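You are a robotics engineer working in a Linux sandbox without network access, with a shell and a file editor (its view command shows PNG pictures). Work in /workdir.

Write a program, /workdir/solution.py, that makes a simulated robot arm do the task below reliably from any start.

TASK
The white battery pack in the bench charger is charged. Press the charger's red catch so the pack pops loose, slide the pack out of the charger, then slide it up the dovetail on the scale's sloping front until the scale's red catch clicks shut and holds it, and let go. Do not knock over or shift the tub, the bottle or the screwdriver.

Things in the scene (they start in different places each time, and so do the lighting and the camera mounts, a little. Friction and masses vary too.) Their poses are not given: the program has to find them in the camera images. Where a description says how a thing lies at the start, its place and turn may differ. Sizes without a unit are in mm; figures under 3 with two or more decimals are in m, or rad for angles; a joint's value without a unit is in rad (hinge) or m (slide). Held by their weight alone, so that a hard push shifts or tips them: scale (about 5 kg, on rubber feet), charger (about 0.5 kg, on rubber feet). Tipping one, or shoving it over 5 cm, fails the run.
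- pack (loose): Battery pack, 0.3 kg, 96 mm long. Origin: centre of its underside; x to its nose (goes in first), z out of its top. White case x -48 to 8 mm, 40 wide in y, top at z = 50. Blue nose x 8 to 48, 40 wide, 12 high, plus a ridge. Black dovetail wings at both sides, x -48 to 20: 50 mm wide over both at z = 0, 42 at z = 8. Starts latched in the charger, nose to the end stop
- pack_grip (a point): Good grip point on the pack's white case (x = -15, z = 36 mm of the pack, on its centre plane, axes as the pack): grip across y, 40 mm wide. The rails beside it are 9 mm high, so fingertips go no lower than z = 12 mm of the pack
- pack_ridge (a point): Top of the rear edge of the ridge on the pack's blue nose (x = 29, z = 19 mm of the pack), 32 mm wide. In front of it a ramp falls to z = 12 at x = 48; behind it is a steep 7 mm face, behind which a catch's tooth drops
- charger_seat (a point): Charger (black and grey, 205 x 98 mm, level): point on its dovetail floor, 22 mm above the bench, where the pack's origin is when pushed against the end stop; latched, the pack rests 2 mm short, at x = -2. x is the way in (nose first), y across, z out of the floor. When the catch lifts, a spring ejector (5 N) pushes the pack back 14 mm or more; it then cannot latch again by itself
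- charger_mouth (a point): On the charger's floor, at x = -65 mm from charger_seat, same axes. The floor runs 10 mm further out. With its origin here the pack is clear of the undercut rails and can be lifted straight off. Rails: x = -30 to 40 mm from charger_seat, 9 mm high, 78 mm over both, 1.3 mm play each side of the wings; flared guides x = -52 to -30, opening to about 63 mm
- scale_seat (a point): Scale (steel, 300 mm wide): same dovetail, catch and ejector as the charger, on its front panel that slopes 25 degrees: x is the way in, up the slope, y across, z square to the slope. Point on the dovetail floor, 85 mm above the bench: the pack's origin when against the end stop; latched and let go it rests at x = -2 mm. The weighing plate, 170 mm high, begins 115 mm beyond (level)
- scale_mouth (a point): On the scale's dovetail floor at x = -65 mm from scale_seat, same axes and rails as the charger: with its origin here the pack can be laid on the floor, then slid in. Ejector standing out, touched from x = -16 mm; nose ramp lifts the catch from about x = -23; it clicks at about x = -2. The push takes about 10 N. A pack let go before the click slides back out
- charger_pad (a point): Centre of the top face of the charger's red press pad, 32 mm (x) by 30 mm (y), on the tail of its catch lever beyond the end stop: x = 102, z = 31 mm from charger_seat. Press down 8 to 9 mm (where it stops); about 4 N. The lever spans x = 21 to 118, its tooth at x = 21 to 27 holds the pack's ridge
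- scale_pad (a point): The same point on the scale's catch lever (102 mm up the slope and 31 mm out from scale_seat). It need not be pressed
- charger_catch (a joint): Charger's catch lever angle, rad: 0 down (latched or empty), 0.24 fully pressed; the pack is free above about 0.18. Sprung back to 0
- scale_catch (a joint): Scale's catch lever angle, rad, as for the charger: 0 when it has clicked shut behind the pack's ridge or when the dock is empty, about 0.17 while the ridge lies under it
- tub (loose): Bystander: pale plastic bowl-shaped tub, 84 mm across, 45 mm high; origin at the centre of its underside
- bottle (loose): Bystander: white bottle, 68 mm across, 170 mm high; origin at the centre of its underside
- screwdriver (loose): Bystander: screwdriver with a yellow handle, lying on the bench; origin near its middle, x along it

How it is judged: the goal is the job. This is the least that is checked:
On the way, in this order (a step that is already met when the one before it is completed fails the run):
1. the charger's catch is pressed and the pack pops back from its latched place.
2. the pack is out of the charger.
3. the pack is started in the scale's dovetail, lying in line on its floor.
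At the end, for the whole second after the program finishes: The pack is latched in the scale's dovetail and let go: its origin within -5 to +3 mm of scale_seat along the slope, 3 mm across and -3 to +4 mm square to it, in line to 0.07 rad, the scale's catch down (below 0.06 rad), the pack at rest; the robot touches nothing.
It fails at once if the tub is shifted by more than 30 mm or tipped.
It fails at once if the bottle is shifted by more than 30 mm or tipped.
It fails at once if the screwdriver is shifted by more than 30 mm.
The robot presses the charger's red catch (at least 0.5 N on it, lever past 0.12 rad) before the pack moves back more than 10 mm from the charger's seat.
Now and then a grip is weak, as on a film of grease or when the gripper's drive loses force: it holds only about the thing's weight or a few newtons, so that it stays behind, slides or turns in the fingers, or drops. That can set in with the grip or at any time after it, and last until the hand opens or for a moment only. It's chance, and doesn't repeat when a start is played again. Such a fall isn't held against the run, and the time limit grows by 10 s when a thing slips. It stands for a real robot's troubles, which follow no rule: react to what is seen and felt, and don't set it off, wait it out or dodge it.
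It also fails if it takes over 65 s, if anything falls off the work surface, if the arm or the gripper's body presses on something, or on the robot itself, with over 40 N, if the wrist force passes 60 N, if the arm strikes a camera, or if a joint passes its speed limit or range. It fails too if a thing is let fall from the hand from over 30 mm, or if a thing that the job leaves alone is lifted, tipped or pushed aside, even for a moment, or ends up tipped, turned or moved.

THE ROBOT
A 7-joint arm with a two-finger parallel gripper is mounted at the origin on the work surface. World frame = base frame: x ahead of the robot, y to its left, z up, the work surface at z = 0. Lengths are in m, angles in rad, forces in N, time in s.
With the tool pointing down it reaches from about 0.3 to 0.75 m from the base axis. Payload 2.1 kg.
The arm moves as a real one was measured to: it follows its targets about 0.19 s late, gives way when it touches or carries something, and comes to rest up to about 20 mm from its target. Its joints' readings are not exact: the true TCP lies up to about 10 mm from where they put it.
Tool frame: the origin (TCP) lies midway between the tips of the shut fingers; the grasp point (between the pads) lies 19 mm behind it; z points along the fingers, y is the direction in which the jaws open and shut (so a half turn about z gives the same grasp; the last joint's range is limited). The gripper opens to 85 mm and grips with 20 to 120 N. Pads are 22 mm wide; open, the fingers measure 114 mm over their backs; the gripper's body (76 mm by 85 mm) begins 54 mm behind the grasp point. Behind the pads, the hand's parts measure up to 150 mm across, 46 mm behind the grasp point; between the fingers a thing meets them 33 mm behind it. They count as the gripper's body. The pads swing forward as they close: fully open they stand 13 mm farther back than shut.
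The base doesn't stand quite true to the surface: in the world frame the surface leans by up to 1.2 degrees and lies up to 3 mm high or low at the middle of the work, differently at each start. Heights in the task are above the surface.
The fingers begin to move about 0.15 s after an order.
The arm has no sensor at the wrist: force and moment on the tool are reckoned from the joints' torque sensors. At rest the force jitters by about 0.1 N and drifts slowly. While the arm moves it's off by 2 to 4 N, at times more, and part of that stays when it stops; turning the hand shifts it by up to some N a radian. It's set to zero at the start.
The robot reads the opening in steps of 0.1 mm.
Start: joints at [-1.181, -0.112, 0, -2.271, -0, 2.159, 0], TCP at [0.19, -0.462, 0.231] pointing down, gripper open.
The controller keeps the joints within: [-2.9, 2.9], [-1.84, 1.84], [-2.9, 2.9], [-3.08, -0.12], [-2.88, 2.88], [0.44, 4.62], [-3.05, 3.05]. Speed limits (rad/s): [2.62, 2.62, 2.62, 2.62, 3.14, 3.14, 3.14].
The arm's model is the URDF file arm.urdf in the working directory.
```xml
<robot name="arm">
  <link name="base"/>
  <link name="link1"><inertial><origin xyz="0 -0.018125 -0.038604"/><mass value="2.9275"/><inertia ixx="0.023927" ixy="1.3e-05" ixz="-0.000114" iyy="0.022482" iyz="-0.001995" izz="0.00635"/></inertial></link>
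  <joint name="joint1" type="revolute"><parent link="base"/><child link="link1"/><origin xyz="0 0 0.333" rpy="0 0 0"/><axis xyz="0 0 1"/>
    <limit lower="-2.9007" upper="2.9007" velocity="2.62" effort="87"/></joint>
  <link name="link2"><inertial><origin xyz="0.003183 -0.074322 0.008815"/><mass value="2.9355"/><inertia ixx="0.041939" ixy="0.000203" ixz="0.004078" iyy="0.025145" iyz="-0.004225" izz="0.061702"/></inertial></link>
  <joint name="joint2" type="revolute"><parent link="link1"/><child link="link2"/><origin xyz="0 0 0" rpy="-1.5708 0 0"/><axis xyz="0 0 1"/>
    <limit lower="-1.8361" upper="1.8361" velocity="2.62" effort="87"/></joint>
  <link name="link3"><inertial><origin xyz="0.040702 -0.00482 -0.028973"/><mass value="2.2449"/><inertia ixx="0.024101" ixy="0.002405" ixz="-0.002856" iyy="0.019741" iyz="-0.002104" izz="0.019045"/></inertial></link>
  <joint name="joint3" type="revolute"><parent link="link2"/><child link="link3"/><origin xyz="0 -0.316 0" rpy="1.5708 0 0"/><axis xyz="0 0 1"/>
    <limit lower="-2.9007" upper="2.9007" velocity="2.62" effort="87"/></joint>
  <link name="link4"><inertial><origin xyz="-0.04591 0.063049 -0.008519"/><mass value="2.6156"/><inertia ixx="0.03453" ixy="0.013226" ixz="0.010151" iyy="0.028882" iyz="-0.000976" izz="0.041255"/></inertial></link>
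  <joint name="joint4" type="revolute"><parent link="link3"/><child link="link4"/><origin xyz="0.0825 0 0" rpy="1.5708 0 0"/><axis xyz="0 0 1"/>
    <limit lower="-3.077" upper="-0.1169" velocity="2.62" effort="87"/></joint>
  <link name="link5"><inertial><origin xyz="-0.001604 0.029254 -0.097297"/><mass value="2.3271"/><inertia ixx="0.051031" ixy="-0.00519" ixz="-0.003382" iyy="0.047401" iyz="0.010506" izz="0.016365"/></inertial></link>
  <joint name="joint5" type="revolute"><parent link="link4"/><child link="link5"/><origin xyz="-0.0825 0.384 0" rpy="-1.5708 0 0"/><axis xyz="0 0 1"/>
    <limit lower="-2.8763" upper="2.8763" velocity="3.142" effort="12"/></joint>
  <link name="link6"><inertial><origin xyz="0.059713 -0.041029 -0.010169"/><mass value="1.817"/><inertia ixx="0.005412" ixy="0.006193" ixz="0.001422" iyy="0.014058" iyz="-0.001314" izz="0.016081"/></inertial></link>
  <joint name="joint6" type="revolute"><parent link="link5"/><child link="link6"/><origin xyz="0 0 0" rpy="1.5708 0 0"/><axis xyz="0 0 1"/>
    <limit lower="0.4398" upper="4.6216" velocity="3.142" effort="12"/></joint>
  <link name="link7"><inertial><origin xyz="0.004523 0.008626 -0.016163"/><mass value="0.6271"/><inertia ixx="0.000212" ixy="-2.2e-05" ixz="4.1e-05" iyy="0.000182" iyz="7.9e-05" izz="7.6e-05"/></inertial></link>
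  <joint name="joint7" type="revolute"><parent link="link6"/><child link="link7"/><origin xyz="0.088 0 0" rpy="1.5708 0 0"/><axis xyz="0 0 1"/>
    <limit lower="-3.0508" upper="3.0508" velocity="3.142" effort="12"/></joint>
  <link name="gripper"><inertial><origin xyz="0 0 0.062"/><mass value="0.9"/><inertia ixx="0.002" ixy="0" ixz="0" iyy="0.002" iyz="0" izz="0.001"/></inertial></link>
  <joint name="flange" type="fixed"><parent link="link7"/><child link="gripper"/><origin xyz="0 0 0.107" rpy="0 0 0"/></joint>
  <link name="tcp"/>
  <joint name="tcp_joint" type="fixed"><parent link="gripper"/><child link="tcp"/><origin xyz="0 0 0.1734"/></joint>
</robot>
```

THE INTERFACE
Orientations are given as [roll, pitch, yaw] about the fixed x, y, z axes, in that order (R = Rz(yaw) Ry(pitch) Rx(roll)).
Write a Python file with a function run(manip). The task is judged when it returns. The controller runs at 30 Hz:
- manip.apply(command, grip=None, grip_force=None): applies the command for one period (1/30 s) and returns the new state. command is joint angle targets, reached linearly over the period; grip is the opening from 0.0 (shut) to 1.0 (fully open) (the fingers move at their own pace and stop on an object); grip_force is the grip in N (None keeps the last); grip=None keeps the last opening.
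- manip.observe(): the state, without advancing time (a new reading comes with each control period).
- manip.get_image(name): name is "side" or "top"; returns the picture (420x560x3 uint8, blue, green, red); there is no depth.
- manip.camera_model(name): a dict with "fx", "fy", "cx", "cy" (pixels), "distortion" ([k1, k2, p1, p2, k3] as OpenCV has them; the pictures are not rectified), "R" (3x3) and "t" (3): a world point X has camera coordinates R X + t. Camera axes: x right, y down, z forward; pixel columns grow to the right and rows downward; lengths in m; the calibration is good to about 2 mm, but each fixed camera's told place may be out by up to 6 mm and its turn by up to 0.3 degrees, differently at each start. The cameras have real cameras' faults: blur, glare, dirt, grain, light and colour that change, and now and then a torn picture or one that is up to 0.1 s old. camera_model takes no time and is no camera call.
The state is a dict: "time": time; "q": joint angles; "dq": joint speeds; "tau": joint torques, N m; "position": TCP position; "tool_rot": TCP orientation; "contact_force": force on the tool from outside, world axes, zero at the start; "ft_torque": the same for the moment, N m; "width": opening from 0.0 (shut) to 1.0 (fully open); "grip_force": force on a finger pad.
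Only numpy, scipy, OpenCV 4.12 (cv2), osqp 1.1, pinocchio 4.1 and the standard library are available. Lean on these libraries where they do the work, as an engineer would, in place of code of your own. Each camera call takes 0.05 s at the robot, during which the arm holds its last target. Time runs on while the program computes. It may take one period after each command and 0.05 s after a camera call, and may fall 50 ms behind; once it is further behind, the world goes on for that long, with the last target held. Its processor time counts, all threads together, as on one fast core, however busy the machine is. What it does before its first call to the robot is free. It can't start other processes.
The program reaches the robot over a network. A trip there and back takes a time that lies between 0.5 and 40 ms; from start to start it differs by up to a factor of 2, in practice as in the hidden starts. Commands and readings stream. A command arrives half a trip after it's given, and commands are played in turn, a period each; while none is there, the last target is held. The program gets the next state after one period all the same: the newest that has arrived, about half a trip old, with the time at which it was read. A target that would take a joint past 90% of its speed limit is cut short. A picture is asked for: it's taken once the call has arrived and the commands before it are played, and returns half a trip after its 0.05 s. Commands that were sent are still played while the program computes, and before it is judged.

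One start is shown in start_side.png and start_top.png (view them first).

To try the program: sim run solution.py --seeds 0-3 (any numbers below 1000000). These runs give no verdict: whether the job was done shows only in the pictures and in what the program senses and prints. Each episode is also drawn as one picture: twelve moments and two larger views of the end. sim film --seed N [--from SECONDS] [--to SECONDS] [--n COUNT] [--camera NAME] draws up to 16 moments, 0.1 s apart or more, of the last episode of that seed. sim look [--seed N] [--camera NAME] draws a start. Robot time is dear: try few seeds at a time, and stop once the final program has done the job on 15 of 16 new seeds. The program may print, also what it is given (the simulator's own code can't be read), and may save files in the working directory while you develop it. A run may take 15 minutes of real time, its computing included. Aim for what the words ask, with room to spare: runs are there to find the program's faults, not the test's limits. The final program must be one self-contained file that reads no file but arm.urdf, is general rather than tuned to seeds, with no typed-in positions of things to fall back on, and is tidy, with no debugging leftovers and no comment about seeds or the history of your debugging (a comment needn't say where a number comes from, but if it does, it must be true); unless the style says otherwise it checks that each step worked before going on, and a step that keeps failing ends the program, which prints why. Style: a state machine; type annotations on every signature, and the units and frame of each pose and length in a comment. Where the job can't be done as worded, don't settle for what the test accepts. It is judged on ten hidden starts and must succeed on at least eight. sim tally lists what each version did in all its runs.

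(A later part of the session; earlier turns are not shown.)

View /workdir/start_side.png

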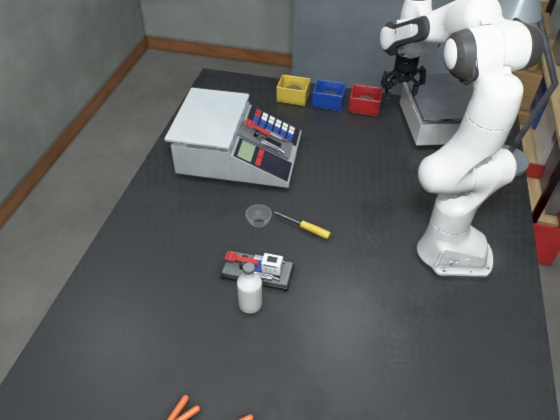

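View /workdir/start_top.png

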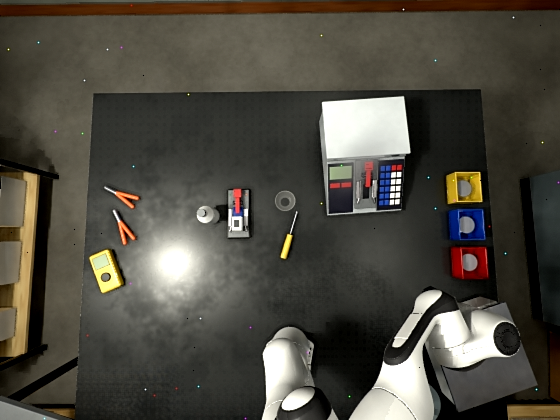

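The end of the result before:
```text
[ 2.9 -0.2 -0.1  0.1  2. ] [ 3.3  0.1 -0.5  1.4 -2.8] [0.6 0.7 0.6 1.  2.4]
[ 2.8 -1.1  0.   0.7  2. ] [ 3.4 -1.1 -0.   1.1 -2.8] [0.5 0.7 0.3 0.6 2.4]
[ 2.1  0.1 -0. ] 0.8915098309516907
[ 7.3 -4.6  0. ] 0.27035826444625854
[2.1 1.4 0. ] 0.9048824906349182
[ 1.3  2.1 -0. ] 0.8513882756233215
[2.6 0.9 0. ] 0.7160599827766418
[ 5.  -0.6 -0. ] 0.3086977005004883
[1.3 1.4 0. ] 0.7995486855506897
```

```bash
cd /workdir; python3 - <<'E'
import lg,glob,numpy as np
np.set_printoptions(precision=1,suppress=True,linewidth=200)
xs=np.array([-70,-60,-50,-40,-30,-25,-20,-16,-13,-10,-7,-4,-2]); print(xs)
for f in sorted(glob.glob('logs/*.pkl')):
    d=lg.load(f); M={n:t for t,n in d['M']}; T=d['K']['S']; L=d['L']; t=np.array([l['time'] for l in L])
    p=np.array([l['position'] for l in L])@T[:3,:3]*1e3; F=np.array([l['contact_force'] for l in L])@T[:3,:3]; F-=F[(t<=M['hover'])][-4:].mean(0)
    s=(t>M['in'])&(t<=M['tug']); x=p[s,0]-p[s,0][-1]
    print(f,M['tug']-M['in']); print(np.interp(xs,x,-F[s,0]),'\n',np.interp(xs,x,F[s,1]),'\n',np.interp(xs,x,F[s,2]))
E
python3 pl.py 649 S 19 30
```

View /workdir/z1.png

```text
[-70 -60 -50 -40 -30 -25 -20 -16 -13 -10  -7  -4  -2]
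logs/060243_298.pkl 3.224999999999998
[1.6 2.9 2.6 1.4 0.9 1.2 4.  4.  8.6 9.1 9.  9.8 8.9] 
 [ 0.9 -1.4  0.5  0.9 -0.2 -3.4  1.2  0.8 -0.   0.   0.2  0.7  0.3] 
 [-0.2  5.   3.4 -0.4 -0.8  5.9  4.5  3.3  2.7  1.2  0.8  1.6  1.5]
logs/060411_298.pkl 1.3249999999999993
[1. 1. 1. 1. 1. 1. 1. 1. 1. 1. 1. 1. 1.] 
 [-1.8 -1.8 -1.8 -1.8 -1.8 -1.8 -1.8 -1.8 -1.8 -1.8 -1.8 -1.8 -1.8] 
 [4.4 4.4 4.4 4.4 4.4 4.4 4.4 4.4 4.4 4.4 4.4 4.4 4.4]
logs/060411_649.pkl 3.9750000000000014
[ 1.2 -0.3  3.1  0.4  1.2  1.7  3.2  3.1  6.6  7.3  8.2  8.3  8.3] 
 [-0.3 -0.4  1.3 -1.  -0.7 -0.5 -0.4 -0.9  0.2 -0.9 -1.2 -0.7 -0.9] 
 [ 0.7  1.6 19.7  0.5 -0.5  3.8  4.7  3.6  2.7  2.4  2.5  2.4  2.2]
logs/060411_858.pkl 4.1834000000000024
[1.8 2.7 2.2 2.7 3.3 2.1 2.9 4.1 8.5 9.7 9.4 8.9 9. ] 
 [-0.8  0.4  0.8  1.4  2.4  2.5 -0.5  0.4  1.   1.2  1.   0.8  0.7] 
 [ 3.4  4.   2.7 -1.4 -4.9 -1.   3.4  3.6  1.8  2.5  2.9  3.3  3.7]
logs/060411_906.pkl 4.066699999999997
[1.3 0.  3.5 2.6 3.7 6.6 3.2 3.2 8.9 8.  7.8 8.6 8.6] 
 [-1.  -0.2 -1.5  1.7 -0.3  0.1  0.2 -0.7 -0.1 -0.3 -0.3 -0.8 -1.3] 
 [-1.   0.3  5.2 -3.2 -4.  -0.8  0.1 -0.7  1.7 -0.1  0.1  2.3  3.2]
logs/060453_88.pkl 1.7999999999999972
[-0.  -0.  -0.  -0.  -0.  -0.  -0.  -0.  -0.   1.1  0.6  0.3  4. ] 
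 [-0.9 -0.9 -0.9 -0.9 -0.9 -0.9 -0.9 -0.9 -0.9 -0.8 -0.3 -0.8  0.6] 
 [4.8 4.8 4.8 4.8 4.8 4.8 4.8 4.8 4.8 3.9 2.6 2.2 5.3]
logs/060456_60.pkl 4.041699999999999
[2.3 2.6 8.7 2.9 0.8 2.2 4.3 4.1 9.3 9.4 9.3 8.8 8.4] 
 [-0.3 -0.2 -0.6 -1.5 -0.9 -2.1 -0.8  0.1 -0.2  0.2  0.5  1.   0.8] 
 [-1.   3.7  3.9 -3.1  0.1  1.5  3.9  2.   2.1  1.9  2.   2.5  1.8]
```

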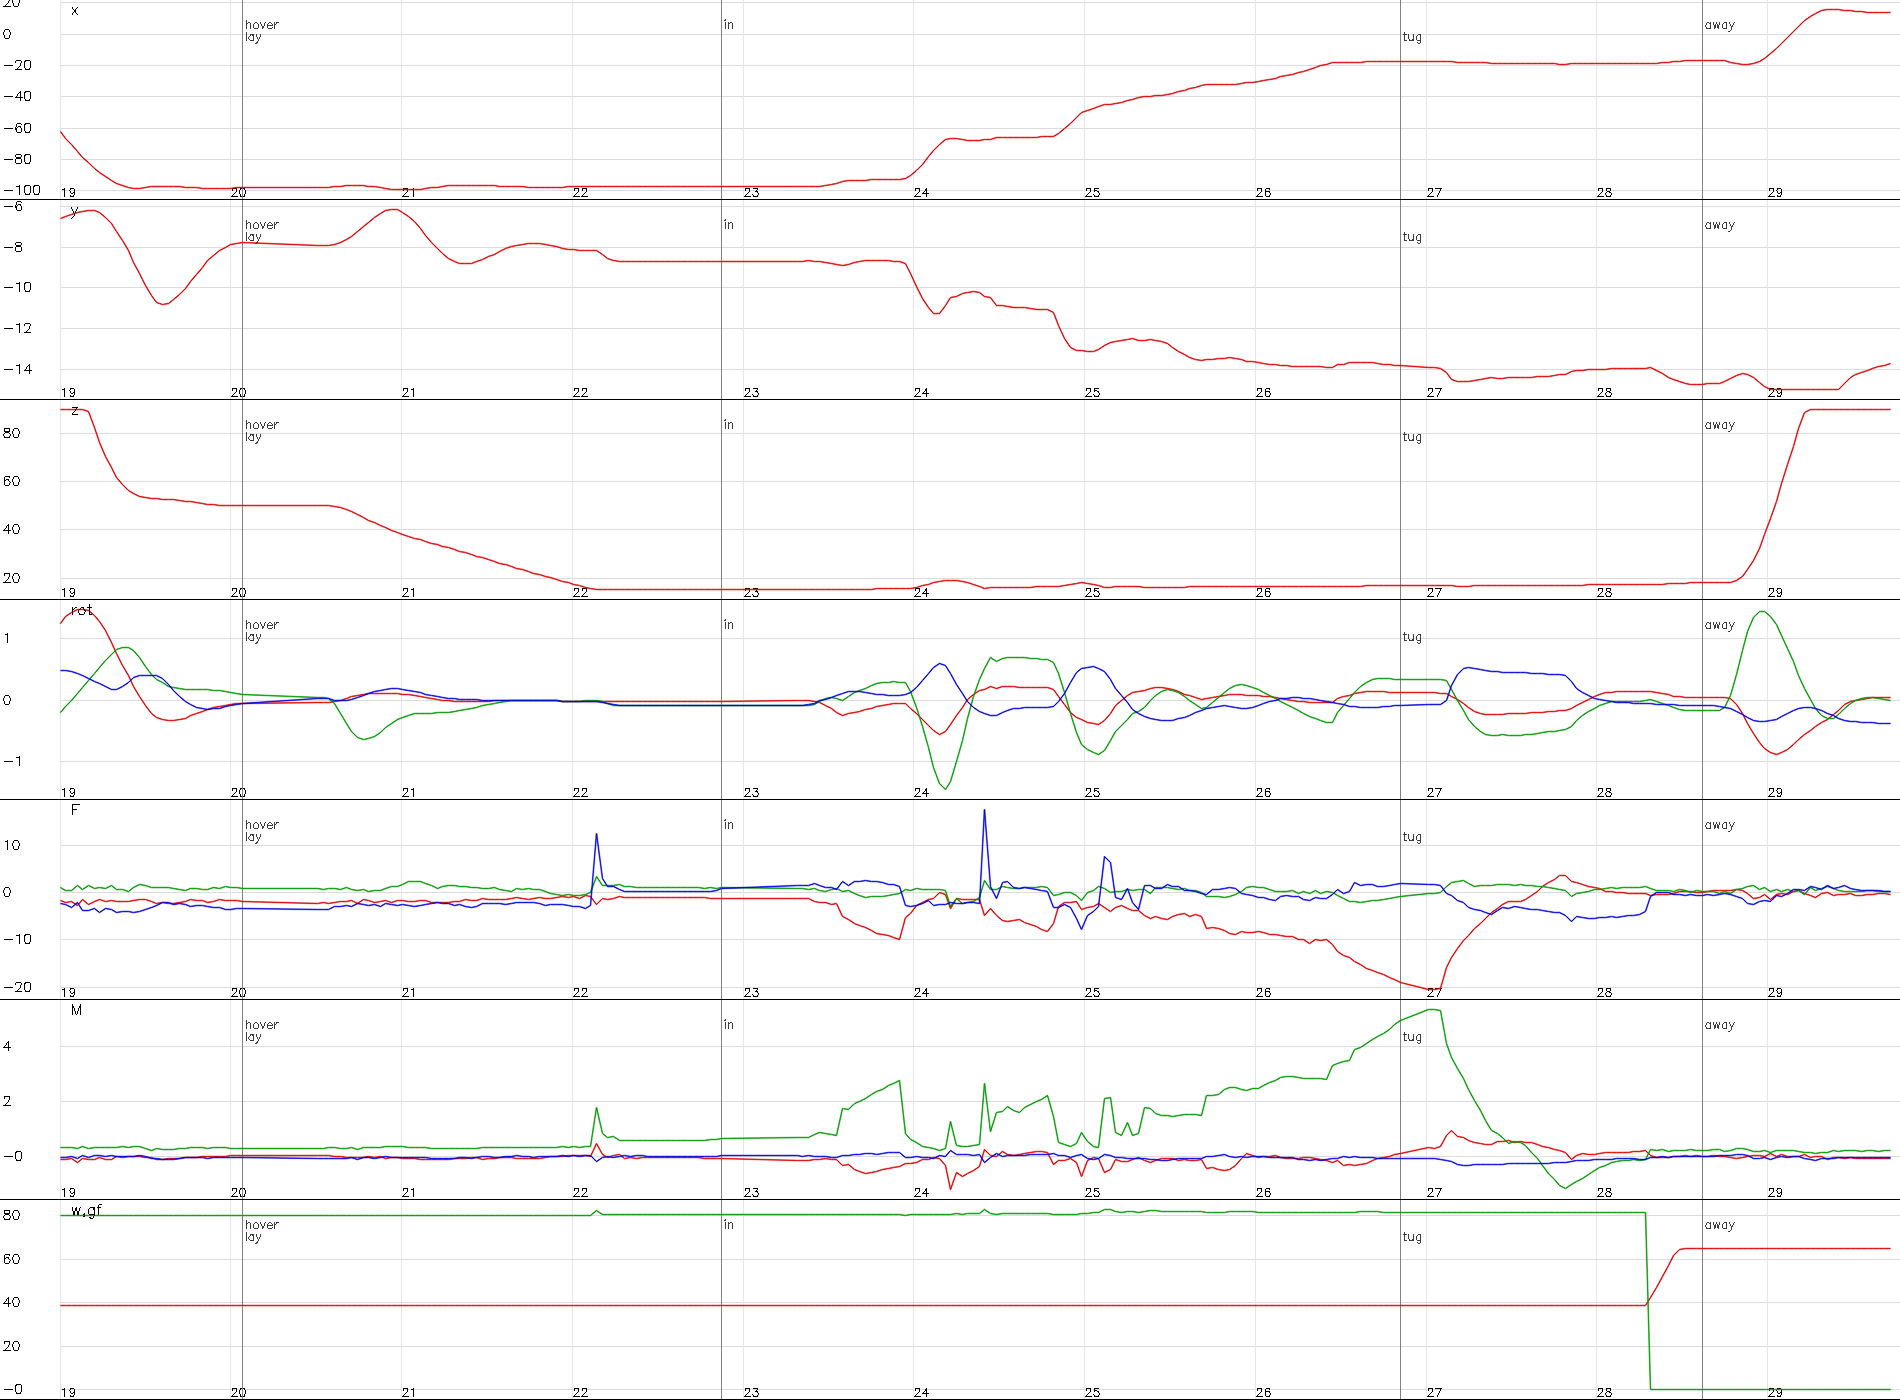

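```bash
cd /workdir; python3 - <<'E'
s=open('vis.py').read()
a=s.index('SCALE: list'); b=s.index('BOTTLE: list')
s=s[:a]+'''SCALE: list[Box] = [
    *DOCK, (-98.5, 122.5, -150, 150, -16, -8, "steel"), *both_sides((-90.5, 112.5, 47, 146, -8, -7, "panel")),
    (50.5, 101.5, 53, 140, -7, -6, "display"), (16.5, 36.5, 56, 95, -7, -5, "red"), (16.5, 36.5, 99, 138, -7, -5, "red"),
    *[(68 - 28 * row, 89 - 28 * row, -74.5 - 21.2 * col, -56.5 - 21.2 * col, -7, -4,
       "blue" if col < 2 else "white" if row else "red") for row in range(6) for col in range(4)]]
'''+s[b:]
s=s.replace("(-38, 38, -42, 42, -170, -85, \"black\")]","*drum(40, -175, -100, \"black\"), (-24, 24, -42, 42, -110, -75, \"black\")]")
s=s.replace('''class Fault(Exception):
    """The job cannot go on."""


''','')
s=s.replace("[0.1, 0.1, 0.04]","[0.1, 0.06, 0.04]").replace("len(self.points) // 500 + 1","len(self.points) // 400 + 1")
s=s.replace("""    bottle: Pose | None  # centre of its underside, if it was made out
""","""    bottle: Pose | None  # centre of its underside, if one was made out near the charger
    bottle_sure: bool    # whether both views showed it plainly
""")
a=s.index('def survey')
s=s[:a]+'''def find_bottle(top: View, side: View, scale: Pose, charger: Pose, skew: Array) -> tuple[Pose, Pose, float] | None:
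    """The bottle near the charger: its pose by the top and by the side view (world frame, m), and its likeness.

    `skew` (m and rad, world axes) is about how far the side view places things from where the top view does.
    """
    fits = []
    guesses = [g for g in search(top, (BOTTLE, Pose.Identity()), np.zeros(1), 14)
               if not on_scale(scale, g) and 0.075 < level_distance(g, charger) < 0.25]
    for guess in guesses[:3]:
        above, likeness = align([top], (BOTTLE, guess), np.eye(3), {"x": 1, "y": 1}, rounds=1)
        beside, other = align([side], (BOTTLE, displaced(above, skew)), np.eye(3), {"x": 2, "y": 5},
                              [(LOADED_CHARGER, displaced(charger, skew))], rounds=1)
        if likeness + other > 0.6:
            fits.append((above, beside, min(likeness, other), likeness + other))
    return max(fits, key=lambda fit: fit[3])[:3] if fits else None


def survey(top: View, side: View) -> Layout | None:
    """Find the scale, the charger with the pack in it, and the bottle; None if a dock is not made out."""
    def find_dock(boxes: list[Box], floor: Pose, unless: Callable[[Pose], bool]) -> Pose | None:
        facing_robot = np.radians(np.arange(-42, 43, 7))
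        for guess in search(top, (boxes, floor), facing_robot, 5):
            if not unless(guess):
                pose, likeness = align([top], (boxes, guess), np.eye(3), {"x": 1, "y": 1, "yaw": 1})
                if likeness > 0.55:
                    return pose
        return None

    scale = find_dock(SCALE, pose_of((0, 0, SCALE_FLOOR), 0.0, SLOPE), lambda _: False)
    if scale is None:
        return None
    charger = find_dock(LOADED_CHARGER, pose_of((0, 0, CHARGER_FLOOR)), lambda guess: on_scale(scale, guess))
    if charger is None:
        return None
    scale_side, likeness = align([side], (SCALE, scale), np.eye(3), {"x": 7, "y": 9, "yaw": 0}, rounds=1)
    skew = np.r_[scale_side.translation - scale.translation, np.zeros(3)]
    bottle = find_bottle(top, side, scale, charger, skew)
    charger_side, other = align([side], (LOADED_CHARGER, displaced(charger, skew)), np.eye(3),
                                {"x": 3, "y": 7, "yaw": 0}, screens=[(BOTTLE, bottle[1])] if bottle else [])
    if min(likeness, other) < 0.4:
        return None
    bench, docks = reconcile([top, side], [(charger, charger_side), (scale, scale_side)])
    if bottle is None:
        return Layout(bench, *docks, None, False)
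    return Layout(bench, *docks, docks[0] * charger.inverse() * bottle[0], bottle[2] > 0.42)


def find_loose_pack(views: Sequence[View], before: View, layout: Layout, near: Pose) -> tuple[Pose, float]:
    """The pose (world frame, m) and likeness of a pack that came down about upright not far from `near`.

    `views` are the top and the side view; `before` is the top view from before it fell.
    """
    def novelty(guess: Pose) -> tuple[float, Pose]:
        pose, likeness = align(views[:1], (PACK, guess), np.eye(3), {"x": 1, "y": 1, "yaw": 3}, rounds=1)
        return likeness - max(0.0, Patch(before, (PACK, pose), (), ()).likeness([pose])[0]), pose

    guesses = search(views[0], (PACK, Pose.Identity()), np.radians(np.arange(-180, 180, 15)), 12)
    guesses = [g for g in guesses if level_distance(g, near) < 0.3][:6]
    if not guesses:
        return near, 0.0
    pose = max(map(novelty, guesses), key=lambda fit: fit[0])[1]
    sight = views[0].from_world.inverse().translation - pose.translation
    sight /= sight[2]  # the top view leaves open where along this line the pack lies
    pose, _ = align(views, (PACK, displaced(pose, np.r_[0.03 * sight, np.zeros(3)])),
                    np.c_[pose.rotation[:, :2], sight], {"x": 2, "y": 1, "z": 12, "pitch": 8},
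                    screens=layout.screens, rounds=1)
    return align(views, (PACK, pose), pose.rotation, {"x": 1, "y": 1, "z": 1, "roll": 1, "pitch": 1, "yaw": 1},
                 screens=layout.screens, rounds=3)


class Cameras:
    """Takes views, with the mounts as last corrected."""

    def __init__(self, manip: Any) -> None:
        self.manip = manip
        self.models = {name: manip.camera_model(name) for name in ("top", "side")}
        self.mounts = {name: Pose(np.array(m["R"]), np.array(m["t"])) for name, m in self.models.items()}

    def look(self, name: str, frames: int = 3) -> View:
        """The median of a few pictures, which drops grain and a torn or stale one."""
        model = self.models[name]
        focal, centre = np.array([model["fx"], model["fy"]]), np.array([model["cx"], model["cy"]])
        image = np.sort([self.manip.get_image(name) for _ in range(frames)], 0)[frames // 2]
        if np.any(model["distortion"]):
            matrix = np.array([[focal[0], 0, centre[0]], [0, focal[1], centre[1]], [0, 0, 1]])
            image = cv2.undistort(image, matrix, np.array(model["distortion"]))
        return View(opponent(image.astype(np.float32) / 255), focal, centre, self.mounts[name])
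'''
s=s.replace('''SCALE: list[Box] = [''','''LOADED_CHARGER: list[Box] = CHARGER + slid(PACK, LATCHED_X / MM)
SCALE: list[Box] = [''')
s=s.replace("from collections import deque","from collections import Counter, deque")
s=s.replace('''def pose_of(''','''class Fault(Exception):
    """The job cannot go on."""


# ---------------------------------------------------------------- poses

def pose_of(''',1)
s='''"""Move the battery pack from the bench charger into the scale's dovetail.

Box models of the docks are fitted to both cameras; touch then settles what the cameras and the joint readings
leave open, and the side camera checks the pack after each step. `Job` is the state machine.

Units are m, rad, N and s unless a comment says mm. The world frame is the robot's base frame. A seat frame has
x the way in, y across and z out of the dovetail's floor.
"""
'''+s
open('vis.py','w').write(s)

s=open('arm.py').read()
s=s.replace("""        self.watch: Callable[[], None] | None = None  # called every period
""","""        self.drive = np.zeros(3)                      # m/s, world axes: smoothed pace while following force
        self.last_full = self.goal                    # where something was last between the fingers
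""").replace("""        if self.watch:
            self.watch()
""","""        if self.width > 0.03:
            self.last_full = self.pose
""").replace("self.grip_force = 40.0                        # N, ordered\n","").replace("                self.drive =","        self.drive =").replace("self.grip_force)","GRIP_FORCE)")
s=s.replace("FULL_OPENING = 0.085  # m\n","FULL_OPENING = 0.085  # m\nGRIP_FORCE = 80.0     # N\n")
s=s.replace("""            self.load *= 0.8
""","""            self.load *= 0.8
            self.drive = np.zeros(3)
""")
s=s.replace("""        drive = np.zeros(3)  # m/s along the axes, smoothed, for the feedforward
""","")
s=s.replace("""            drive += 0.2 * (np.array(velocity) + np.where(np.abs(creep) >= speed, creep, 0.0) - drive)
            self.step(Pose(self.goal.rotation, self.goal.translation + axes @ drive * DT), soft, axes @ creep)
""","""            pace = np.array(velocity) + np.where(np.abs(creep) >= speed, creep, 0.0)
            self.drive += 0.2 * (axes @ pace - self.drive)
            self.step(Pose(self.goal.rotation, self.goal.translation + self.drive * DT), soft, axes @ creep)
""")
s=s.replace("""        start = self.goal
        legs""","""        start, force = self.goal, self.force
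        legs""").replace("""            self.step(goal)

    def comply""","""            self.step(goal)
            if np.linalg.norm(self.force - force) > self.BUMP:
                self.manip.apply(self.state["q"])
                raise Fault("the arm ran into something")

    def comply""").replace("""    YIELD = 0.006        # m/s per N, on axes that follow force
""","""    YIELD = 0.006        # m/s per N, on axes that follow force
    BUMP = 32.0          # N, a change of force that ends a free move
""")
s=s.replace("""        self.bias = np.zeros(3)                       # N, world axes
""","""        self.bias = np.zeros(6)                       # N and N m, world axes
""")
s=s.replace('''        return np.mean([s["contact_force"] for s in list(self.history)[-2:]], 0) - self.bias
''','''        return (self._wrench(2) - self.bias)[:3]

    @property
    def moment(self) -> Array:
        """Moment about the TCP since the last tare, world axes, N m."""
        force, moment = np.split(self._wrench(2) - self.bias, 2)
        return moment - np.cross(self.WRIST * self.pose.rotation[:, 2], force)
''').replace('''        self.bias = np.mean([s["contact_force"] for s in list(self.history)[-4:]], 0)
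''','''        self.bias = self._wrench(4)

    def _wrench(self, count: int) -> Array:
        """Mean of the last `count` readings of force (N) and moment (N m), world axes."""
        return np.mean([np.r_[s["contact_force"], s["ft_torque"]] for s in list(self.history)[-count:]], 0)
''').replace("""    BUMP =""","""    WRIST = 0.28         # m from the TCP back to the point that the moment is reported about
    BUMP =""").replace('''    @property
    def time(self) -> float:
        """Time of the newest reading, s."""
        return self.state["time"]
''','''    @property
    def pad_force(self) -> float:
        """Force on a finger pad, N."""
        return self.state["grip_force"]
''')
open('arm.py','w').write(s)
E
cat > job.py <<'E'


# ---------------------------------------------------------------- the job

DOWN = Pose(pin.rpy.rpyToMatrix(np.pi, 0.0, 0.0), np.zeros(3))  # turns a z-up frame into a tool pointing down
GRASP_POINT = np.array([0.0, 0.0, -0.019])  # m, tool frame
PACK_GRIP = np.array([-0.016, 0.0, 0.036])  # m, pack frame
CANT = 0.3  # rad: the hand leans towards the pack's nose, which keeps the wrist from stretching out on the slope
GRIP = pose_of(PACK_GRIP, 0.0, -CANT) * DOWN * pose_of(-GRASP_POINT)  # the tool in the pack frame, m

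PAD_PRESSED = np.array([0.104, 0.0, 0.0245])  # m, seat frame: the fingertips on the catch at its stop
MOUTH_X = -0.065      # m, seat frame: the pack's origin when it can be lifted off
LANDING_X = -0.106    # m, seat frame: the pack's origin with its nose on the floor, short of the guides
PORCH = np.array([-0.150, 0.0, 0.048])  # m, scale's seat frame: the pack's origin, in the air in front of the scale
CARRY_HEIGHT = 0.07   # m, the pack's underside above the bench: clears the charger, the tub and the screwdriver
SAFE_HEIGHT = 0.24    # m, world frame: the TCP clears the bottle and the scale, also with the pack in hand
BOTTLE_RADIUS = 0.034  # m
HAND_HALF_WIDTH = 0.075  # m, over the knuckles
SURE = 0.5            # likeness from which a sighting of the pack is believed
MAX_VISITS = 5        # of one state


class State(Enum):
    SURVEY = auto()
    PRESS = auto()
    GRASP = auto()
    SLIDE_OUT = auto()
    LIFT = auto()
    CARRY = auto()
    LAY = auto()
    SLIDE_IN = auto()
    TEST_LATCH = auto()
    RELEASE = auto()
    WITHDRAW = auto()
    SET_DOWN = auto()
    FIND_PACK = auto()
    DONE = auto()


class Job:
    """The state machine: each state is a method that acts, checks the outcome and returns the next state.

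    Poses of things are in the world frame as the cameras see it (m); `offset` leads from there to the arm's readings.
    """

    layout: Layout
    first_top: View  # the overhead view of the untouched scene
    pack: Pose       # where the pack was last seen lying
    rest: Pose       # a spot on the bench to put the pack down on, should the grip fail

    def __init__(self, manip: Any) -> None:
        self.arm = Arm(manip)
        self.cameras = Cameras(manip)
        self.offset = np.zeros(3)      # m, world axes: the TCP as read, less the TCP as seen
        self.grip = GRIP               # the tool in the frame of the held pack, m
        self.dock: Pose | None = None  # seat of the dock that the pack lies in
        self.visits: Counter[State] = Counter()
        self.jams = 0                  # with the present grip
        self.trouble = "none"

    def run(self) -> None:
        """Go from state to state until the pack is latched in the scale or a step keeps failing."""
        state = State.SURVEY
        while state is not State.DONE:
            self.visits[state] += 1
            if self.visits[state] > MAX_VISITS:
                raise Fault(f"{state.name} keeps failing; last trouble: {self.trouble}")
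            state = getattr(self, state.name.lower())()

    def setback(self, trouble: str, then: State) -> State:
        """Report what went wrong, and pass on the state that deals with it."""
        self.trouble = trouble
        print(f"{self.arm.state['time']:.1f} s: {trouble}; next {then.name}")
        return then

    # ------------------------------------------------------------ the hand and the pack in it

    def as_read(self, tool: Pose) -> Pose:
        """The arm's goal that brings the tool to `tool` (world frame as seen, m)."""
        return Pose(tool.rotation, tool.translation + self.offset)

    def holding_at(self, pack: Pose) -> Pose:
        """The arm's goal that brings the held pack to `pack` (world frame as seen, m)."""
        return self.as_read(pack * self.grip)

    @property
    def tool(self) -> Pose:
        """The tool, world frame as seen, m."""
        pose = self.arm.pose
        return Pose(pose.rotation, pose.translation - self.offset)

    @property
    def held(self) -> Pose:
        """Where the held pack should be, world frame as seen, m."""
        return self.tool * self.grip.inverse()

    def held_in(self, seat: Pose) -> Array:
        """Origin of the held pack in the frame `seat`, m."""
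        return seat.actInv(self.held.translation)

    @property
    def grip_firm(self) -> bool:
        """Whether the fingers span the pack's case and squeeze as ordered."""
        return abs(self.arm.width - 0.0395) < 0.003 and self.arm.pad_force > 0.5 * GRIP_FORCE

    @property
    def grip_shifted(self) -> bool:
        """Whether the pack has slid or turned in the fingers by more than the cameras' error explains."""
        along, _, up = self.grip.act(GRASP_POINT) - PACK_GRIP
        return abs(along) > 0.014 or up > 0.016 or abs(rise_of(self.grip * GRIP.inverse())) > 0.13

    def sight_pack(self, guess: Pose, *freedoms: dict[str, int]) -> Pose | None:
        """The pack in the side view near `guess` (world frame, m), searched ever wider; None if not made out."""
        view = self.cameras.look("side")
        screens = [*self.layout.screens, (HAND, self.tool)]
        best, best_likeness = None, SURE
        for freedom in freedoms:
            pose, likeness = align([view], (PACK, guess), guess.rotation, freedom, self.layout.scenery, screens)
            if likeness > best_likeness:
                best, best_likeness = pose, likeness
            if best_likeness > 0.75:
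                break
        return best

    def sight_in_dock(self, seat: Pose, x: float, steps: int) -> float | None:
        """How far in the pack lies (m, seat frame), searched `steps` either side of `x`; None if not made out."""
        seen = self.sight_pack(seat * pose_of((x, 0.0, 0.0)), {"x": steps})
        return None if seen is None else float(seat.actInv(seen.translation)[0])

    def believe(self, seen: Pose) -> None:
        """Take the held pack to be at `seen` (world frame, m); a small turn is put down to the camera."""
        if abs(rise_of(self.held.inverse() * seen)) < 0.13:
            seen = Pose(self.held.rotation, seen.translation)
        self.grip = seen.inverse() * self.tool

    def check_held(self) -> State | None:
        """Feel and look whether the pack hangs as it was gripped; if not, the state that deals with it."""
        if self.arm.width < 0.005:
            return self.setback("the pack is gone from the fingers", State.FIND_PACK)
        seen = self.sight_pack(self.held, {"x": 3, "z": 4, "pitch": 2}, {"x": 7, "z": 8, "pitch": 9})
        if seen is not None:
            self.believe(seen)
        if self.grip_shifted or not self.grip_firm:
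            return self.setback("the grip has given way", State.SET_DOWN)
        return None

    def touch_down(self, axes: Array, force: float, travel: float) -> bool:
        """Sink along -z of `axes` (world frame) until at rest under `force` (N); False after `travel` (m) without."""
        arm, up = self.arm, axes[:, 2]
        start = arm.pose.translation

        def resting() -> bool:
            return arm.force @ up > 0.75 * force and abs(arm.velocity @ up) < 0.004

        arm.comply(axes, (None, None, -force), lambda: resting() or (start - arm.pose.translation) @ up > travel,
                   2.5 + travel / 0.018, speed=0.018)
        return resting()

    def let_go(self, rise: float) -> None:
        """Open the fingers and back the hand off along them by `rise` (m)."""
        self.arm.opening = 0.066
        self.arm.comply(np.eye(3), (None, None, None), lambda: self.arm.width > 0.06, 1.0)
        self.arm.move(self.arm.goal * pose_of((0.0, 0.0, -rise)), speed=0.2)
        self.arm.hold(0.15)

    def travel(self, *goals: Pose) -> None:
        """Take the empty hand through `goals` (world frame as read, m), over the top if the first is far off."""
        here = self.arm.goal
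        if level_distance(here, goals[0]) > 0.06:
            rise = [at_height(here, SAFE_HEIGHT)] if here.translation[2] < SAFE_HEIGHT - 0.03 else []
            goals = (*rise, at_height(goals[0], SAFE_HEIGHT), *goals)
        self.arm.move(*goals, speed=0.33)

    # ------------------------------------------------------------ keeping clear of things

    def bottle_dodge(self, pack: Pose) -> float:
        """Sideways shift (m, pack frame) of the open hand over `pack` that shares out the room beside the bottle."""
        if self.layout.bottle is None:
            return 0.0
        x, y, _ = pack.actInv(self.layout.bottle.translation)
        beside = max(0.0, abs(x) - 0.03)  # m from the knuckles' reach along the pack to the bottle's axis
        if beside > BOTTLE_RADIUS:
            return 0.0
        room = abs(y) - np.sqrt(BOTTLE_RADIUS ** 2 - beside ** 2) - HAND_HALF_WIDTH
        if room < -0.01:
            raise Fault("the pack lies too close to the bottle for the hand")
        return float(-np.sign(y) * np.clip((0.03 - room) / 2, 0.0, 0.009))

    def free_spot(self, seat: Pose) -> Pose:
        """The barest of a few spots on the bench before the dock at `seat`, as a pack pose (world frame, m)."""
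        front = pose_of((*seat.translation[:2], 0.0), yaw_of(seat))
        spots = [self.layout.bench * front * pose_of((-0.16, y, 0.0)) for y in (0.0, -0.04, 0.04)]
        footprint = np.stack(np.broadcast_arrays(np.arange(-0.06, 0.05, 0.004)[:, None],
                                                 np.arange(-0.07, 0.07, 0.004), 0.01), -1)  # m, pack and fingers
        clutter = [np.abs(detail(self.first_top.sample(placed(spot, footprint)))).max() for spot in spots]
        return spots[int(np.argmin(clutter * np.array([1.0, 1.5, 1.5])))]

    def route(self, start: Pose, end: Pose) -> list[Pose]:
        """Pack poses (world frame, m) that lead to `end`: low, on the robot's side of things, if that way is clear."""
        if level_distance(start, end) < 0.07:
            return [end]
        layout, heading = self.layout, yaw_of(end)
        (x0, y0, z0), (x1, y1, _) = start.translation, end.translation
        if layout.bottle_sure and not on_scale(layout.scale, start):
            bottle = layout.bottle.translation[:2]
            lane = min(x0, x1, placed(layout.scale, corners(SCALE))[:, 0].min() - 0.05)
            if min(y0, y1) - 0.05 < bottle[1] < max(y0, y1) + 0.05:
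                lane = min(lane, bottle[0] - 0.13)
            path = np.r_[np.linspace((x0, y0), (lane, y0)), np.linspace((lane, y0), (lane, y1)),
                         np.linspace((lane, y1), (x1, y1))]
            gaps = np.linalg.norm(path - bottle, axis=1)
            if lane > 0.27 and gaps.min() > min(0.125, gaps[0] - 0.005):
                return [Pose(start.rotation, np.array([lane, y0, z0])),
                        layout.bench * pose_of((lane, y1, CARRY_HEIGHT), heading), end]
        height = SAFE_HEIGHT - 0.02
        return [at_height(start, height), at_height(end, height), end]

    # ------------------------------------------------------------ the states on the way

    def survey(self) -> State:
        """Find the docks and the bottle, and correct the camera mounts."""
        frames = 3 if self.visits[State.SURVEY] == 1 else 7
        top, side = self.cameras.look("top", frames), self.cameras.look("side", frames)
        layout = survey(top, side)
        if layout is None:
            return self.setback("the scale or the charger is not made out", State.SURVEY)
        self.layout, self.first_top = layout, top
        self.cameras.mounts = {"top": top.from_world, "side": side.from_world}
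        return State.PRESS

    def press(self) -> State:
        """Press the charger's catch to its stop, and see that the pack has popped back."""
        arm, seat = self.arm, self.layout.charger
        aside = (0.0, -0.012, 0.012)[(self.visits[State.PRESS] - 1) % 3]  # m, seat frame: a retry aims elsewhere
        pressed = seat * pose_of(PAD_PRESSED + (0.0, aside, 0.0), -1.0) * DOWN  # knuckles turned away from the bottle
        arm.opening = 0.008
        self.travel(self.as_read(pressed * pose_of((0.0, 0.0, -0.025))))
        arm.settle(0.002)
        arm.tare()
        if self.touch_down(seat.rotation, 12.0, 0.04):
            self.offset[2] += (self.tool.translation - pressed.translation)[2]
        arm.move(self.as_read(pressed * pose_of((0.0, 0.0, -0.075))), speed=0.2)
        arm.hold(0.1)
        x = self.sight_in_dock(seat, -0.03, 12)
        if x is None:
            return self.setback("the pack is not made out in the charger", State.FIND_PACK)
        if x > -0.01:
            return self.setback("the pack did not pop loose", State.PRESS)
        self.pack, self.dock = seat * pose_of((x, 0.0, 0.0)), seat
        arm.move(self.as_read(self.pack * pose_of((0.0, self.bottle_dodge(self.pack), 0.075)) * GRIP), speed=0.2)
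        return State.GRASP

    def grasp(self) -> State:
        """Straddle the pack's case and close on it, giving way sideways so that the pack stays put."""
        arm, pack = self.arm, self.pack
        axes, across, up = pack.rotation, pack.rotation[:, 1], pack.rotation[:, 2]
        self.grip, self.jams = GRIP, 0
        aim = pack * pose_of((0.0, self.bottle_dodge(pack), 0.0))
        arm.opening = FULL_OPENING
        self.travel(self.holding_at(aim * pose_of((0.0, 0.0, 0.034))))
        arm.settle(0.002)
        arm.tare()

        def blocked() -> bool:
            return arm.force @ up > 6.0 or arm.pad_force > 2.0

        arm.comply(axes, (None, None, None), lambda: blocked() or self.held_in(pack)[2] < 0.006, 2.5, (0, 0, -0.035))
        if blocked():
            arm.comply(axes, (None, None, -9.0), lambda: False, 0.4)
            finger = np.sign(arm.moment @ axes[:, 0])  # the side of the one that has landed on the pack
            arm.move(displaced(arm.goal, np.r_[0.02 * up, np.zeros(3)]))
            self.offset += 0.014 * finger * across
            return self.setback("a finger came down on the pack", State.GRASP)
        arm.move(self.holding_at(aim), overlap=0.0)
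        arm.settle(0.002)
        arm.tare()

        def close_further() -> bool:
            arm.opening = max(0.0, arm.opening - 0.03 * DT)
            return arm.pad_force > 15.0 or arm.width < 0.03

        arm.comply(axes, (None, 0.0, None), close_further, 3.0)
        arm.opening = 0.0
        arm.comply(axes, (None, 0.0, None), lambda: False, 0.4)
        if not self.grip_firm:
            missed = abs(arm.width - 0.0395) > 0.003
            self.offset += 0.0 if missed else across * self.held_in(pack)[1]
            self.let_go(0.05)
            return self.setback("no firm grip on the case", State.FIND_PACK if missed else State.GRASP)
        self.offset += across * self.held_in(pack)[1]
        self.believe(pack)
        if self.dock is self.layout.scale:
            self.rest = self.free_spot(self.dock)
            return State.SLIDE_IN
        if self.dock is self.layout.charger:
            self.rest = self.free_spot(self.dock)
            return State.SLIDE_OUT
        return State.LIFT

    def slide_out(self) -> State:
        """Draw the pack to the charger's mouth, bearing lightly on the floor, and see that it came along."""
        arm, seat = self.arm, self.layout.charger
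        arm.comply(seat.rotation, (None, 0.0, -2.5),
                   lambda: self.held_in(seat)[0] < MOUTH_X + 0.003 or arm.force @ seat.rotation[:, 0] > 10.0,
                   3.0, (-0.035, 0.0, 0.0))
        arm.hold(0.25)
        x = self.held_in(seat)[0]
        x = self.sight_in_dock(seat, x + 0.018, 9) or x
        self.pack = seat * pose_of((x, 0.0, 0.0))
        if x > MOUTH_X + 0.009:
            self.let_go(0.04)
            return self.setback("the pack stayed behind in the rails", State.GRASP)
        self.believe(self.pack)
        return State.LIFT

    def lift(self) -> State:
        """Raise the pack straight off whatever it lies on, and check the grip."""
        held = self.held
        clearance = self.layout.bench.actInv(held.translation)[2]
        self.dock = None
        self.arm.move(displaced(self.arm.goal, np.r_[0.0, 0.0, max(0.04, CARRY_HEIGHT - clearance), np.zeros(3)]),
                      speed=0.1)
        self.arm.hold(0.2)
        return self.check_held() or State.CARRY

    def carry(self) -> State:
        """Bring the pack in front of the scale, tilted to its slope, and check the grip."""
        seat = self.layout.scale
        self.arm.move(*map(self.holding_at, self.route(self.held, seat * pose_of(PORCH))), speed=0.2)
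        self.arm.settle(0.002)
        self.rest = self.free_spot(seat)
        return self.check_held() or State.LAY

    def lay(self) -> State:
        """Touch the nose down on the scale's floor, see how far off line it is, and put it in line."""
        arm, seat = self.arm, self.layout.scale
        arm.move(self.holding_at(seat * pose_of((LANDING_X, 0.0, 0.02))), speed=0.15)
        arm.settle(0.002)
        arm.tare()
        if not self.touch_down(seat.rotation, 4.5, 0.036) or not self.grip_firm:
            return self.setback("the nose did not come to rest on the floor", State.WITHDRAW)
        self.offset += seat.rotation[:, 2] * self.held_in(seat)[2]
        seen = self.sight_pack(self.held, {"x": 3, "y": 5, "pitch": 3})
        if seen is not None:
            nose = np.array([0.04, 0.0, 0.0])  # m, pack frame: what is on the floor
            if abs(rise_of(seat.inverse() * seen)) > 0.15:
                self.believe(seen)
                return self.setback("the pack has turned in the fingers", State.WITHDRAW)
            seen = self.sight_line(seen, nose)
        arm.move(self.holding_at(seat * pose_of((LANDING_X + 0.004, 0.0, 0.003))))
        arm.settle()
        arm.tare()
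        return State.SLIDE_IN

    def slide_in(self) -> State:
        """Push the pack up the dovetail, giving way to the rails, until it stands against the end stop."""
        arm, seat = self.arm, self.layout.scale
        way_in = seat.rotation[:, 0]

        def stalled() -> bool:
            return -arm.force @ way_in > 16.0 and abs(arm.velocity @ way_in) < 0.003

        def slipping() -> bool:
            x = self.held_in(seat)[0]  # the ejector alone resists with 5 N from x = -0.016
            return not self.grip_firm or x > 0.008 or (x > -0.005 and -arm.force @ way_in < 4.5)

        arm.comply(seat.rotation, (21.0, None, -3.0),
                   lambda: stalled() or slipping() or self.held_in(seat)[0] > -0.058, 4.0)
        if not (stalled() or slipping()):
            arm.comply(seat.rotation, (21.0, 0.0, -3.0), lambda: stalled() or slipping(), 5.0)
        x = self.held_in(seat)[0]
        if stalled() and x > -0.008:
            return State.TEST_LATCH
        slipped = slipping()
        arm.comply(seat.rotation, (4.0, 0.0, -2.0), lambda: False, 0.4)
        x = self.held_in(seat)[0]
        seen = self.sight_in_dock(seat, x - 0.015, 8)
        if seen is not None:
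            self.believe(seat * pose_of((seen, 0.0, 0.0)))
            if seen > -0.005:
                return State.TEST_LATCH
        self.jams += 2 if slipped else 1
        return self.setback("the pack slipped on the way in" if slipped else "the pack jammed", State.WITHDRAW)

    def test_latch(self) -> State:
        """Pull back lightly: a latched pack stays, any other follows the hand."""
        arm, seat = self.arm, self.layout.scale
        start = self.held_in(seat)[0]
        arm.comply(seat.rotation, (-5.0, 0.0, 0.0),
                   lambda: arm.force @ seat.rotation[:, 0] > 2.0 or start - self.held_in(seat)[0] > 0.009,
                   2.5, speed=0.05)
        arm.comply(seat.rotation, (0.0, 0.0, 0.0), lambda: False, 0.3)
        if start - self.held_in(seat)[0] < 0.005:
            return State.RELEASE
        seen = self.sight_in_dock(seat, -0.012, 6)
        if seen is not None:
            self.believe(seat * pose_of((seen, 0.0, 0.0)))
            if seen > -0.005:
                return State.RELEASE
        return self.setback("the catch did not click", State.SLIDE_IN)

    def release(self) -> State:
        """Let go, back off, and see that the pack stays at the seat."""
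        self.let_go(0.09)
        x = self.sight_in_dock(self.layout.scale, -0.015, 8)
        if x is None or x < -0.008:
            return self.setback("the pack is not seen at the scale's seat", State.FIND_PACK)
        return State.DONE

    # ------------------------------------------------------------ the states that recover

    def withdraw(self) -> State:
        """Back the pack out of the scale's dovetail, to try again or to take a new grip."""
        arm, seat = self.arm, self.layout.scale
        arm.comply(seat.rotation, (None, 0.0, -1.5),
                   lambda: self.held_in(seat)[0] < MOUTH_X - 0.005 or arm.width < 0.005, 3.5, (-0.04, 0.0, 0.0))
        arm.hold(0.1)
        raised = displaced(arm.goal, np.r_[0.025 * seat.rotation[:, 2], np.zeros(3)])
        arm.move(raised, Pose(raised.rotation, self.holding_at(seat * pose_of(PORCH)).translation), speed=0.12)
        arm.settle(0.002)
        return self.check_held() or (State.SET_DOWN if self.jams > 1 else State.LAY)

    def set_down(self) -> State:
        """Put a badly held pack on the bench and let go, for a new grip."""
        arm, rest = self.arm, self.rest
        height = max(0.05, self.layout.bench.actInv(self.held.translation)[2])
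        arm.move(self.holding_at(rest * pose_of((0.0, 0.0, height))),
                 self.holding_at(rest * pose_of((0.0, 0.0, 0.028))), speed=0.15)
        arm.settle(0.002)
        arm.tare()
        if arm.width < 0.005 or not self.touch_down(rest.rotation, 6.0, 0.05):
            return self.setback("the pack was lost on the way down", State.FIND_PACK)
        self.let_go(0.085)
        seen = self.sight_pack(rest, {"x": 7, "y": 4, "yaw": 1})
        if seen is None:
            return self.setback("the pack is not seen where it was put", State.FIND_PACK)
        self.pack, self.dock = seen, None
        return State.GRASP

    def find_pack(self) -> State:
        """Swing the arm out of the cameras' way and look for the pack: in either dock, or lying loose."""
        arm, layout = self.arm, self.layout
        lost_at = arm.last_full
        bearing = np.arctan2(lost_at.translation[1], lost_at.translation[0]) - 0.75  # rad, away from the side camera
        arm.opening = FULL_OPENING
        aside = pose_of((0.42 * np.cos(bearing), 0.42 * np.sin(bearing), SAFE_HEIGHT + 0.04), bearing / 2) * DOWN
        arm.move(at_height(arm.goal, max(SAFE_HEIGHT, arm.goal.translation[2])), aside, speed=0.3)
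        arm.hold(0.15)
        views = [self.cameras.look("top"), self.cameras.look("side")]
        fits = [(*align(views, (PACK, seat * pose_of((-0.03, 0.0, 0.0))), seat.rotation, {"x": 11},
                        layout.scenery, layout.screens), seat) for seat in (layout.charger, layout.scale)]
        pack, likeness, self.dock = max(fits, key=lambda fit: fit[1])
        if likeness < 0.8:
            loose, other = find_loose_pack(views, self.first_top, layout, lost_at)
            if other > likeness + 0.05:
                pack, likeness, self.dock = loose, other, None
        if likeness < SURE + 0.1:
            return self.setback("no upright pack is made out", State.FIND_PACK)
        self.pack = pack
        if self.dock is not None:
            if self.dock.actInv(pack.translation)[0] < -0.008:
                return State.GRASP
            return State.DONE if self.dock is layout.scale else State.PRESS
        if abs(pack.rotation[2, 1]) > 0.35 or abs(rise_of(pack)) > 0.7 or abs(yaw_of(pack)) > 2.1:
            raise Fault("the pack lies in a way that the hand cannot grip it for the dovetail")
        flat = layout.bench * pose_of((*pack.translation[:2], 0.0), yaw_of(pack))
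        if np.all(np.abs(difference(pack, flat)) < [0.008] * 3 + [0.12] * 3):
            self.pack = self.rest = flat
        else:
            self.rest = self.free_spot(min(layout.charger, layout.scale, key=lambda s: level_distance(s, pack)))
        return State.GRASP


def run(manip: Any) -> None:
    """Do the job; if it cannot be done, stop and print why."""
    cv2.setNumThreads(1)
    try:
        Job(manip).run()
    except Fault as fault:
        print(f"Stopped: {fault}")
    else:
        print("The pack is latched in the scale.")
E
python3 - <<'E'
s=open('/workdir/job.py').read()
s=s.replace('''            nose = np.array([0.04, 0.0, 0.0])  # m, pack frame: what is on the floor
''','').replace('''            seen = self.sight_line(seen, nose)
''','''            along, across, _ = seat.actInv(seen.translation) - self.held_in(seat)
            self.offset -= seat.rotation[:, 1] * across
            self.believe(self.held * pose_of((along, 0.0, 0.0)))
''')
open('/workdir/job.py','w').write(s)
E
cat > hook.py <<'E'

def HOOK(w):
    np.set_printoptions(precision=1,suppress=True,linewidth=200)
    for st in State:
        n=st.name.lower()
        if hasattr(Job,n):
            def mk(f,n):
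                def g(self):
                    w.mark(n); t=self.arm.state['time']; r=f(self); L=getattr(self,'layout',None)
                    if n=='survey' and L: w.keep(C=L.charger.homogeneous,S=L.scale.homogeneous); print(' C',L.charger.translation*1e3,'S',L.scale.translation*1e3,'bottle',L.bottle and L.charger.actInv(L.bottle.translation)*1e3,L.bottle_sure)
                    elif L: print(' %4.1f %-10s off %s grip %s %.1f held %s'%(self.arm.state['time'],n,self.offset*1e3,(self.grip.act(GRASP_POINT)-PACK_GRIP)*1e3,np.degrees(rise_of(self.grip*GRIP.inverse())),self.held_in(L.charger if n in('press','grasp','slide_out','lift') else L.scale)*1e3),' '.join(NOTE))
                    NOTE.clear(); return r
                return g
            setattr(Job,n,mk(getattr(Job,n),n))
    global align
    _al=align
    def align(v,b,*a,**k):
        p,l=_al(v,b,*a,**k)
        if b[0] is PACK: d=b[1].inverse()*p; NOTE.append('<%.2f %s %.1f>'%(l,d.translation*1e3,np.degrees(rise_of(d))))
        return p,l
    if 'TEST' in globals(): return TEST(w)
NOTE=[]
E
cat > mk.sh <<'E'
cat vis.py arm.py job.py > solution.py; cat solution.py wrap.py hook.py $1 > t.py
E
sh mk.sh; python3 -c "import solution"; sed -n '/def __init__/,/@property/p' arm.py; sim run t.py --seeds 1,5 || sim run t.py --seeds 1
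```

```text
    def __init__(self, manip: Any) -> None:
        self.manip = manip
        self.model = pin.buildModelFromUrdf("arm.urdf")
        self.data = self.model.createData()
        self.tcp = self.model.getFrameId("tcp")
        self.state = manip.observe()
        self.flange = self.model.getFrameId("gripper")
        self.joints = np.array(self.state["q"])       # rad, at the goal
        self.rates = np.zeros(7)                      # rad/s, of the goal
        self.load = np.zeros(3)                       # N, world axes, exerted on axes that follow force
        self.goal = self.pose
        self.trail = deque([self.goal] * 4, 4)        # recent goals; a reading answers the oldest
        self.trim = np.zeros(6)                       # m and rad, world axes
        self.bias = np.zeros(6)                       # N and N m, world axes
        self.history: deque[dict] = deque([self.state], 8)
        self.opening = FULL_OPENING                   # m, ordered
        self.drive = np.zeros(3)                      # m/s, world axes: smoothed pace while following force
        self.last_full = self.goal                    # where something was last between the fingers

    @property
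seed 1: ran (49.11 s, 0.62 s of it while the program computed)
  peaks (forces smoothed over 0.04 s; joint_speed as a share of its limit): {'wrist_N': 18.97, 'joint_speed': 0.51}
  printed:
    logs/061557_298.pkl
     C [ 522.5 -318.5   23.6] S [601.7 163.3  84.3] bottle [ 30.8 122.9 -22. ] True
      8.7 press      off [0.  0.  4.1] grip [0. 0. 0.] 0.0 held [-47.6   0.5  76.7] <0.94 [-17.6  -0.    0. ] 0.0>
     13.4 grasp      off [-0.4 -7.7  4.2] grip [ 0.5 -0.   3.5] -0.0 held [-47.6   0.    0. ] 
     14.4 slide_out  off [-0.4 -7.7  4.2] grip [-2.  -0.3  3.8] -0.0 held [-65.9  -0.    0. ] <0.89 [-15.5   0.    0. ] 0.0>
     15.7 lift       off [-0.4 -7.7  4.2] grip [-3.2 -0.3  7.1] -0.0 held [-64.8  -1.9  47. ] <0.93 [ 1.2 -0.  -3.3] 2.6>
     19.5 carry      off [-0.4 -7.7  4.2] grip [-3.6 -0.3 -3.3] -0.0 held [-150.5   -1.2   57.9] <0.86 [ 0.4 -0.  10.4] 6.8>
    22.0 s: the pack has turned in the fingers; next WITHDRAW
     22.0 lay        off [-1.8 -8.   7.1] grip [ 6.6  1.3 -0.9] -10.7 held [-108.5   -1.9   -0. ] <0.88 [-3.8 -1.6 -0. ] 10.7>
    23.8 s: the grip has given way; next SET_DOWN
     23.8 withdraw   off [-1.8 -8.   7.1] grip [ 6.9  1.3 -2.4] -10.7 held [-146.2   -0.7   54.7] <0.87 [-0.3 -0.   1.5] -3.8>
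     28.8 set_down   off [-1.8 -8.   7.1] grip [ 6.9  1.3 -2.4] -10.7 held [-107.4   -1.4   56. ] <0.94 [-3.4 -3.1 -0. ] 0.0>
     33.8 grasp      off [-1.8 -7.8  7.1] grip [ 0.2 -0.  -0. ] 0.0 held [-104.9  442.6  -22. ] 
     35.1 lift       off [-1.8 -7.8  7.1] grip [-0.  -0.   1.2] 0.0 held [-106.4  440.6   47.6] <0.93 [ 0.3  0.  -1.2] 0.2>
     36.7 carry      off [-1.8 -7.8  7.1] grip [-3.8 -0.  -4.4] 0.0 held [-147.1    0.2   53.4] <0.88 [3.7 0.  5.7] 1.6>
     40.8 lay        off [-1.7 -8.5  7.2] grip [-1.4 -0.  -4.4] 0.0 held [-102.     0.8    1.3] <0.91 [-2.3  0.7  0. ] 2.0>
     45.1 slide_in   off [-1.7 -8.5  7.2] grip [-1.4 -0.  -4.4] 0.0 held [ 0.5 -2.5  0.7] 
     46.2 test_latch off [-1.7 -8.5  7.2] grip [-1.4 -0.  -4.4] 0.0 held [-0.9 -2.8  0.5] 
     47.6 release    off [-1.7 -8.5  7.2] grip [-1.4 -0.  -4.4] 0.0 held [28.1 -3.5 85.6] <0.87 [12.1  0.   0. ] 0.0>
    The pack is latched in the scale.
seed 5: ran (32.54 s, 0.62 s of it while the program computed)
  peaks (forces smoothed over 0.04 s; joint_speed as a share of its limit): {'wrist_N': 19.16, 'joint_speed': 0.49}
  printed:
    logs/061557_88.pkl
     C [ 549.7 -245.3   19.9] S [602.8 217.4  87.4] bottle [ 42.6 129.1 -22. ] True
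      9.0 press      off [0.  0.  2.6] grip [0. 0. 0.] 0.0 held [-43.2   0.1  76.8] <0.96 [-12.1  -0.   -0. ] -0.0>
     13.4 grasp      off [-1.4 -5.1  2.6] grip [ 1.  -0.   1.4] 0.0 held [-42.1  -0.    0. ] 
     14.5 slide_out  off [-1.4 -5.1  2.6] grip [ 0.8 -0.6  1.2] -0.0 held [-67.9  -0.   -0. ] <0.95 [-17.8   0.    0. ] -0.0>
     15.8 lift       off [-1.4 -5.1  2.6] grip [-0.9 -0.6  3.7] 0.0 held [-64.2  -1.7  47.6] <0.97 [ 1.7  0.  -2.4] 0.2>
     19.8 carry      off [-1.4 -5.1  2.6] grip [-2.1 -0.6 -8.8] 0.0 held [-151.4    0.    60.3] <0.97 [ 1.2  0.  12.4] 0.9>
     24.3 lay        off [-5.3  1.4 11.8] grip [ 2.6 -0.6 -8.8] -0.0 held [-103.1    0.4    2.1] <0.96 [-4.7 -6.3  0. ] 1.3>
     28.5 slide_in   off [-5.3  1.4 11.8] grip [ 2.6 -0.6 -8.8] -0.0 held [ 0.7 -0.9  2. ] 
     29.6 test_latch off [-5.3  1.4 11.8] grip [ 2.6 -0.6 -8.8] -0.0 held [-0.9 -0.9  1.3] 
     31.0 release    off [-5.3  1.4 11.8] grip [ 2.6 -0.6 -8.8] -0.0 held [30.2 -1.7 86.2] <0.92 [12.3  0.   0. ] 0.0>
    The pack is latched in the scale.
seed 1 drawn, picture: /workdir/pics/film_27_1.png
seed 5 drawn, picture: /workdir/pics/film_27_5.png
2 run
```

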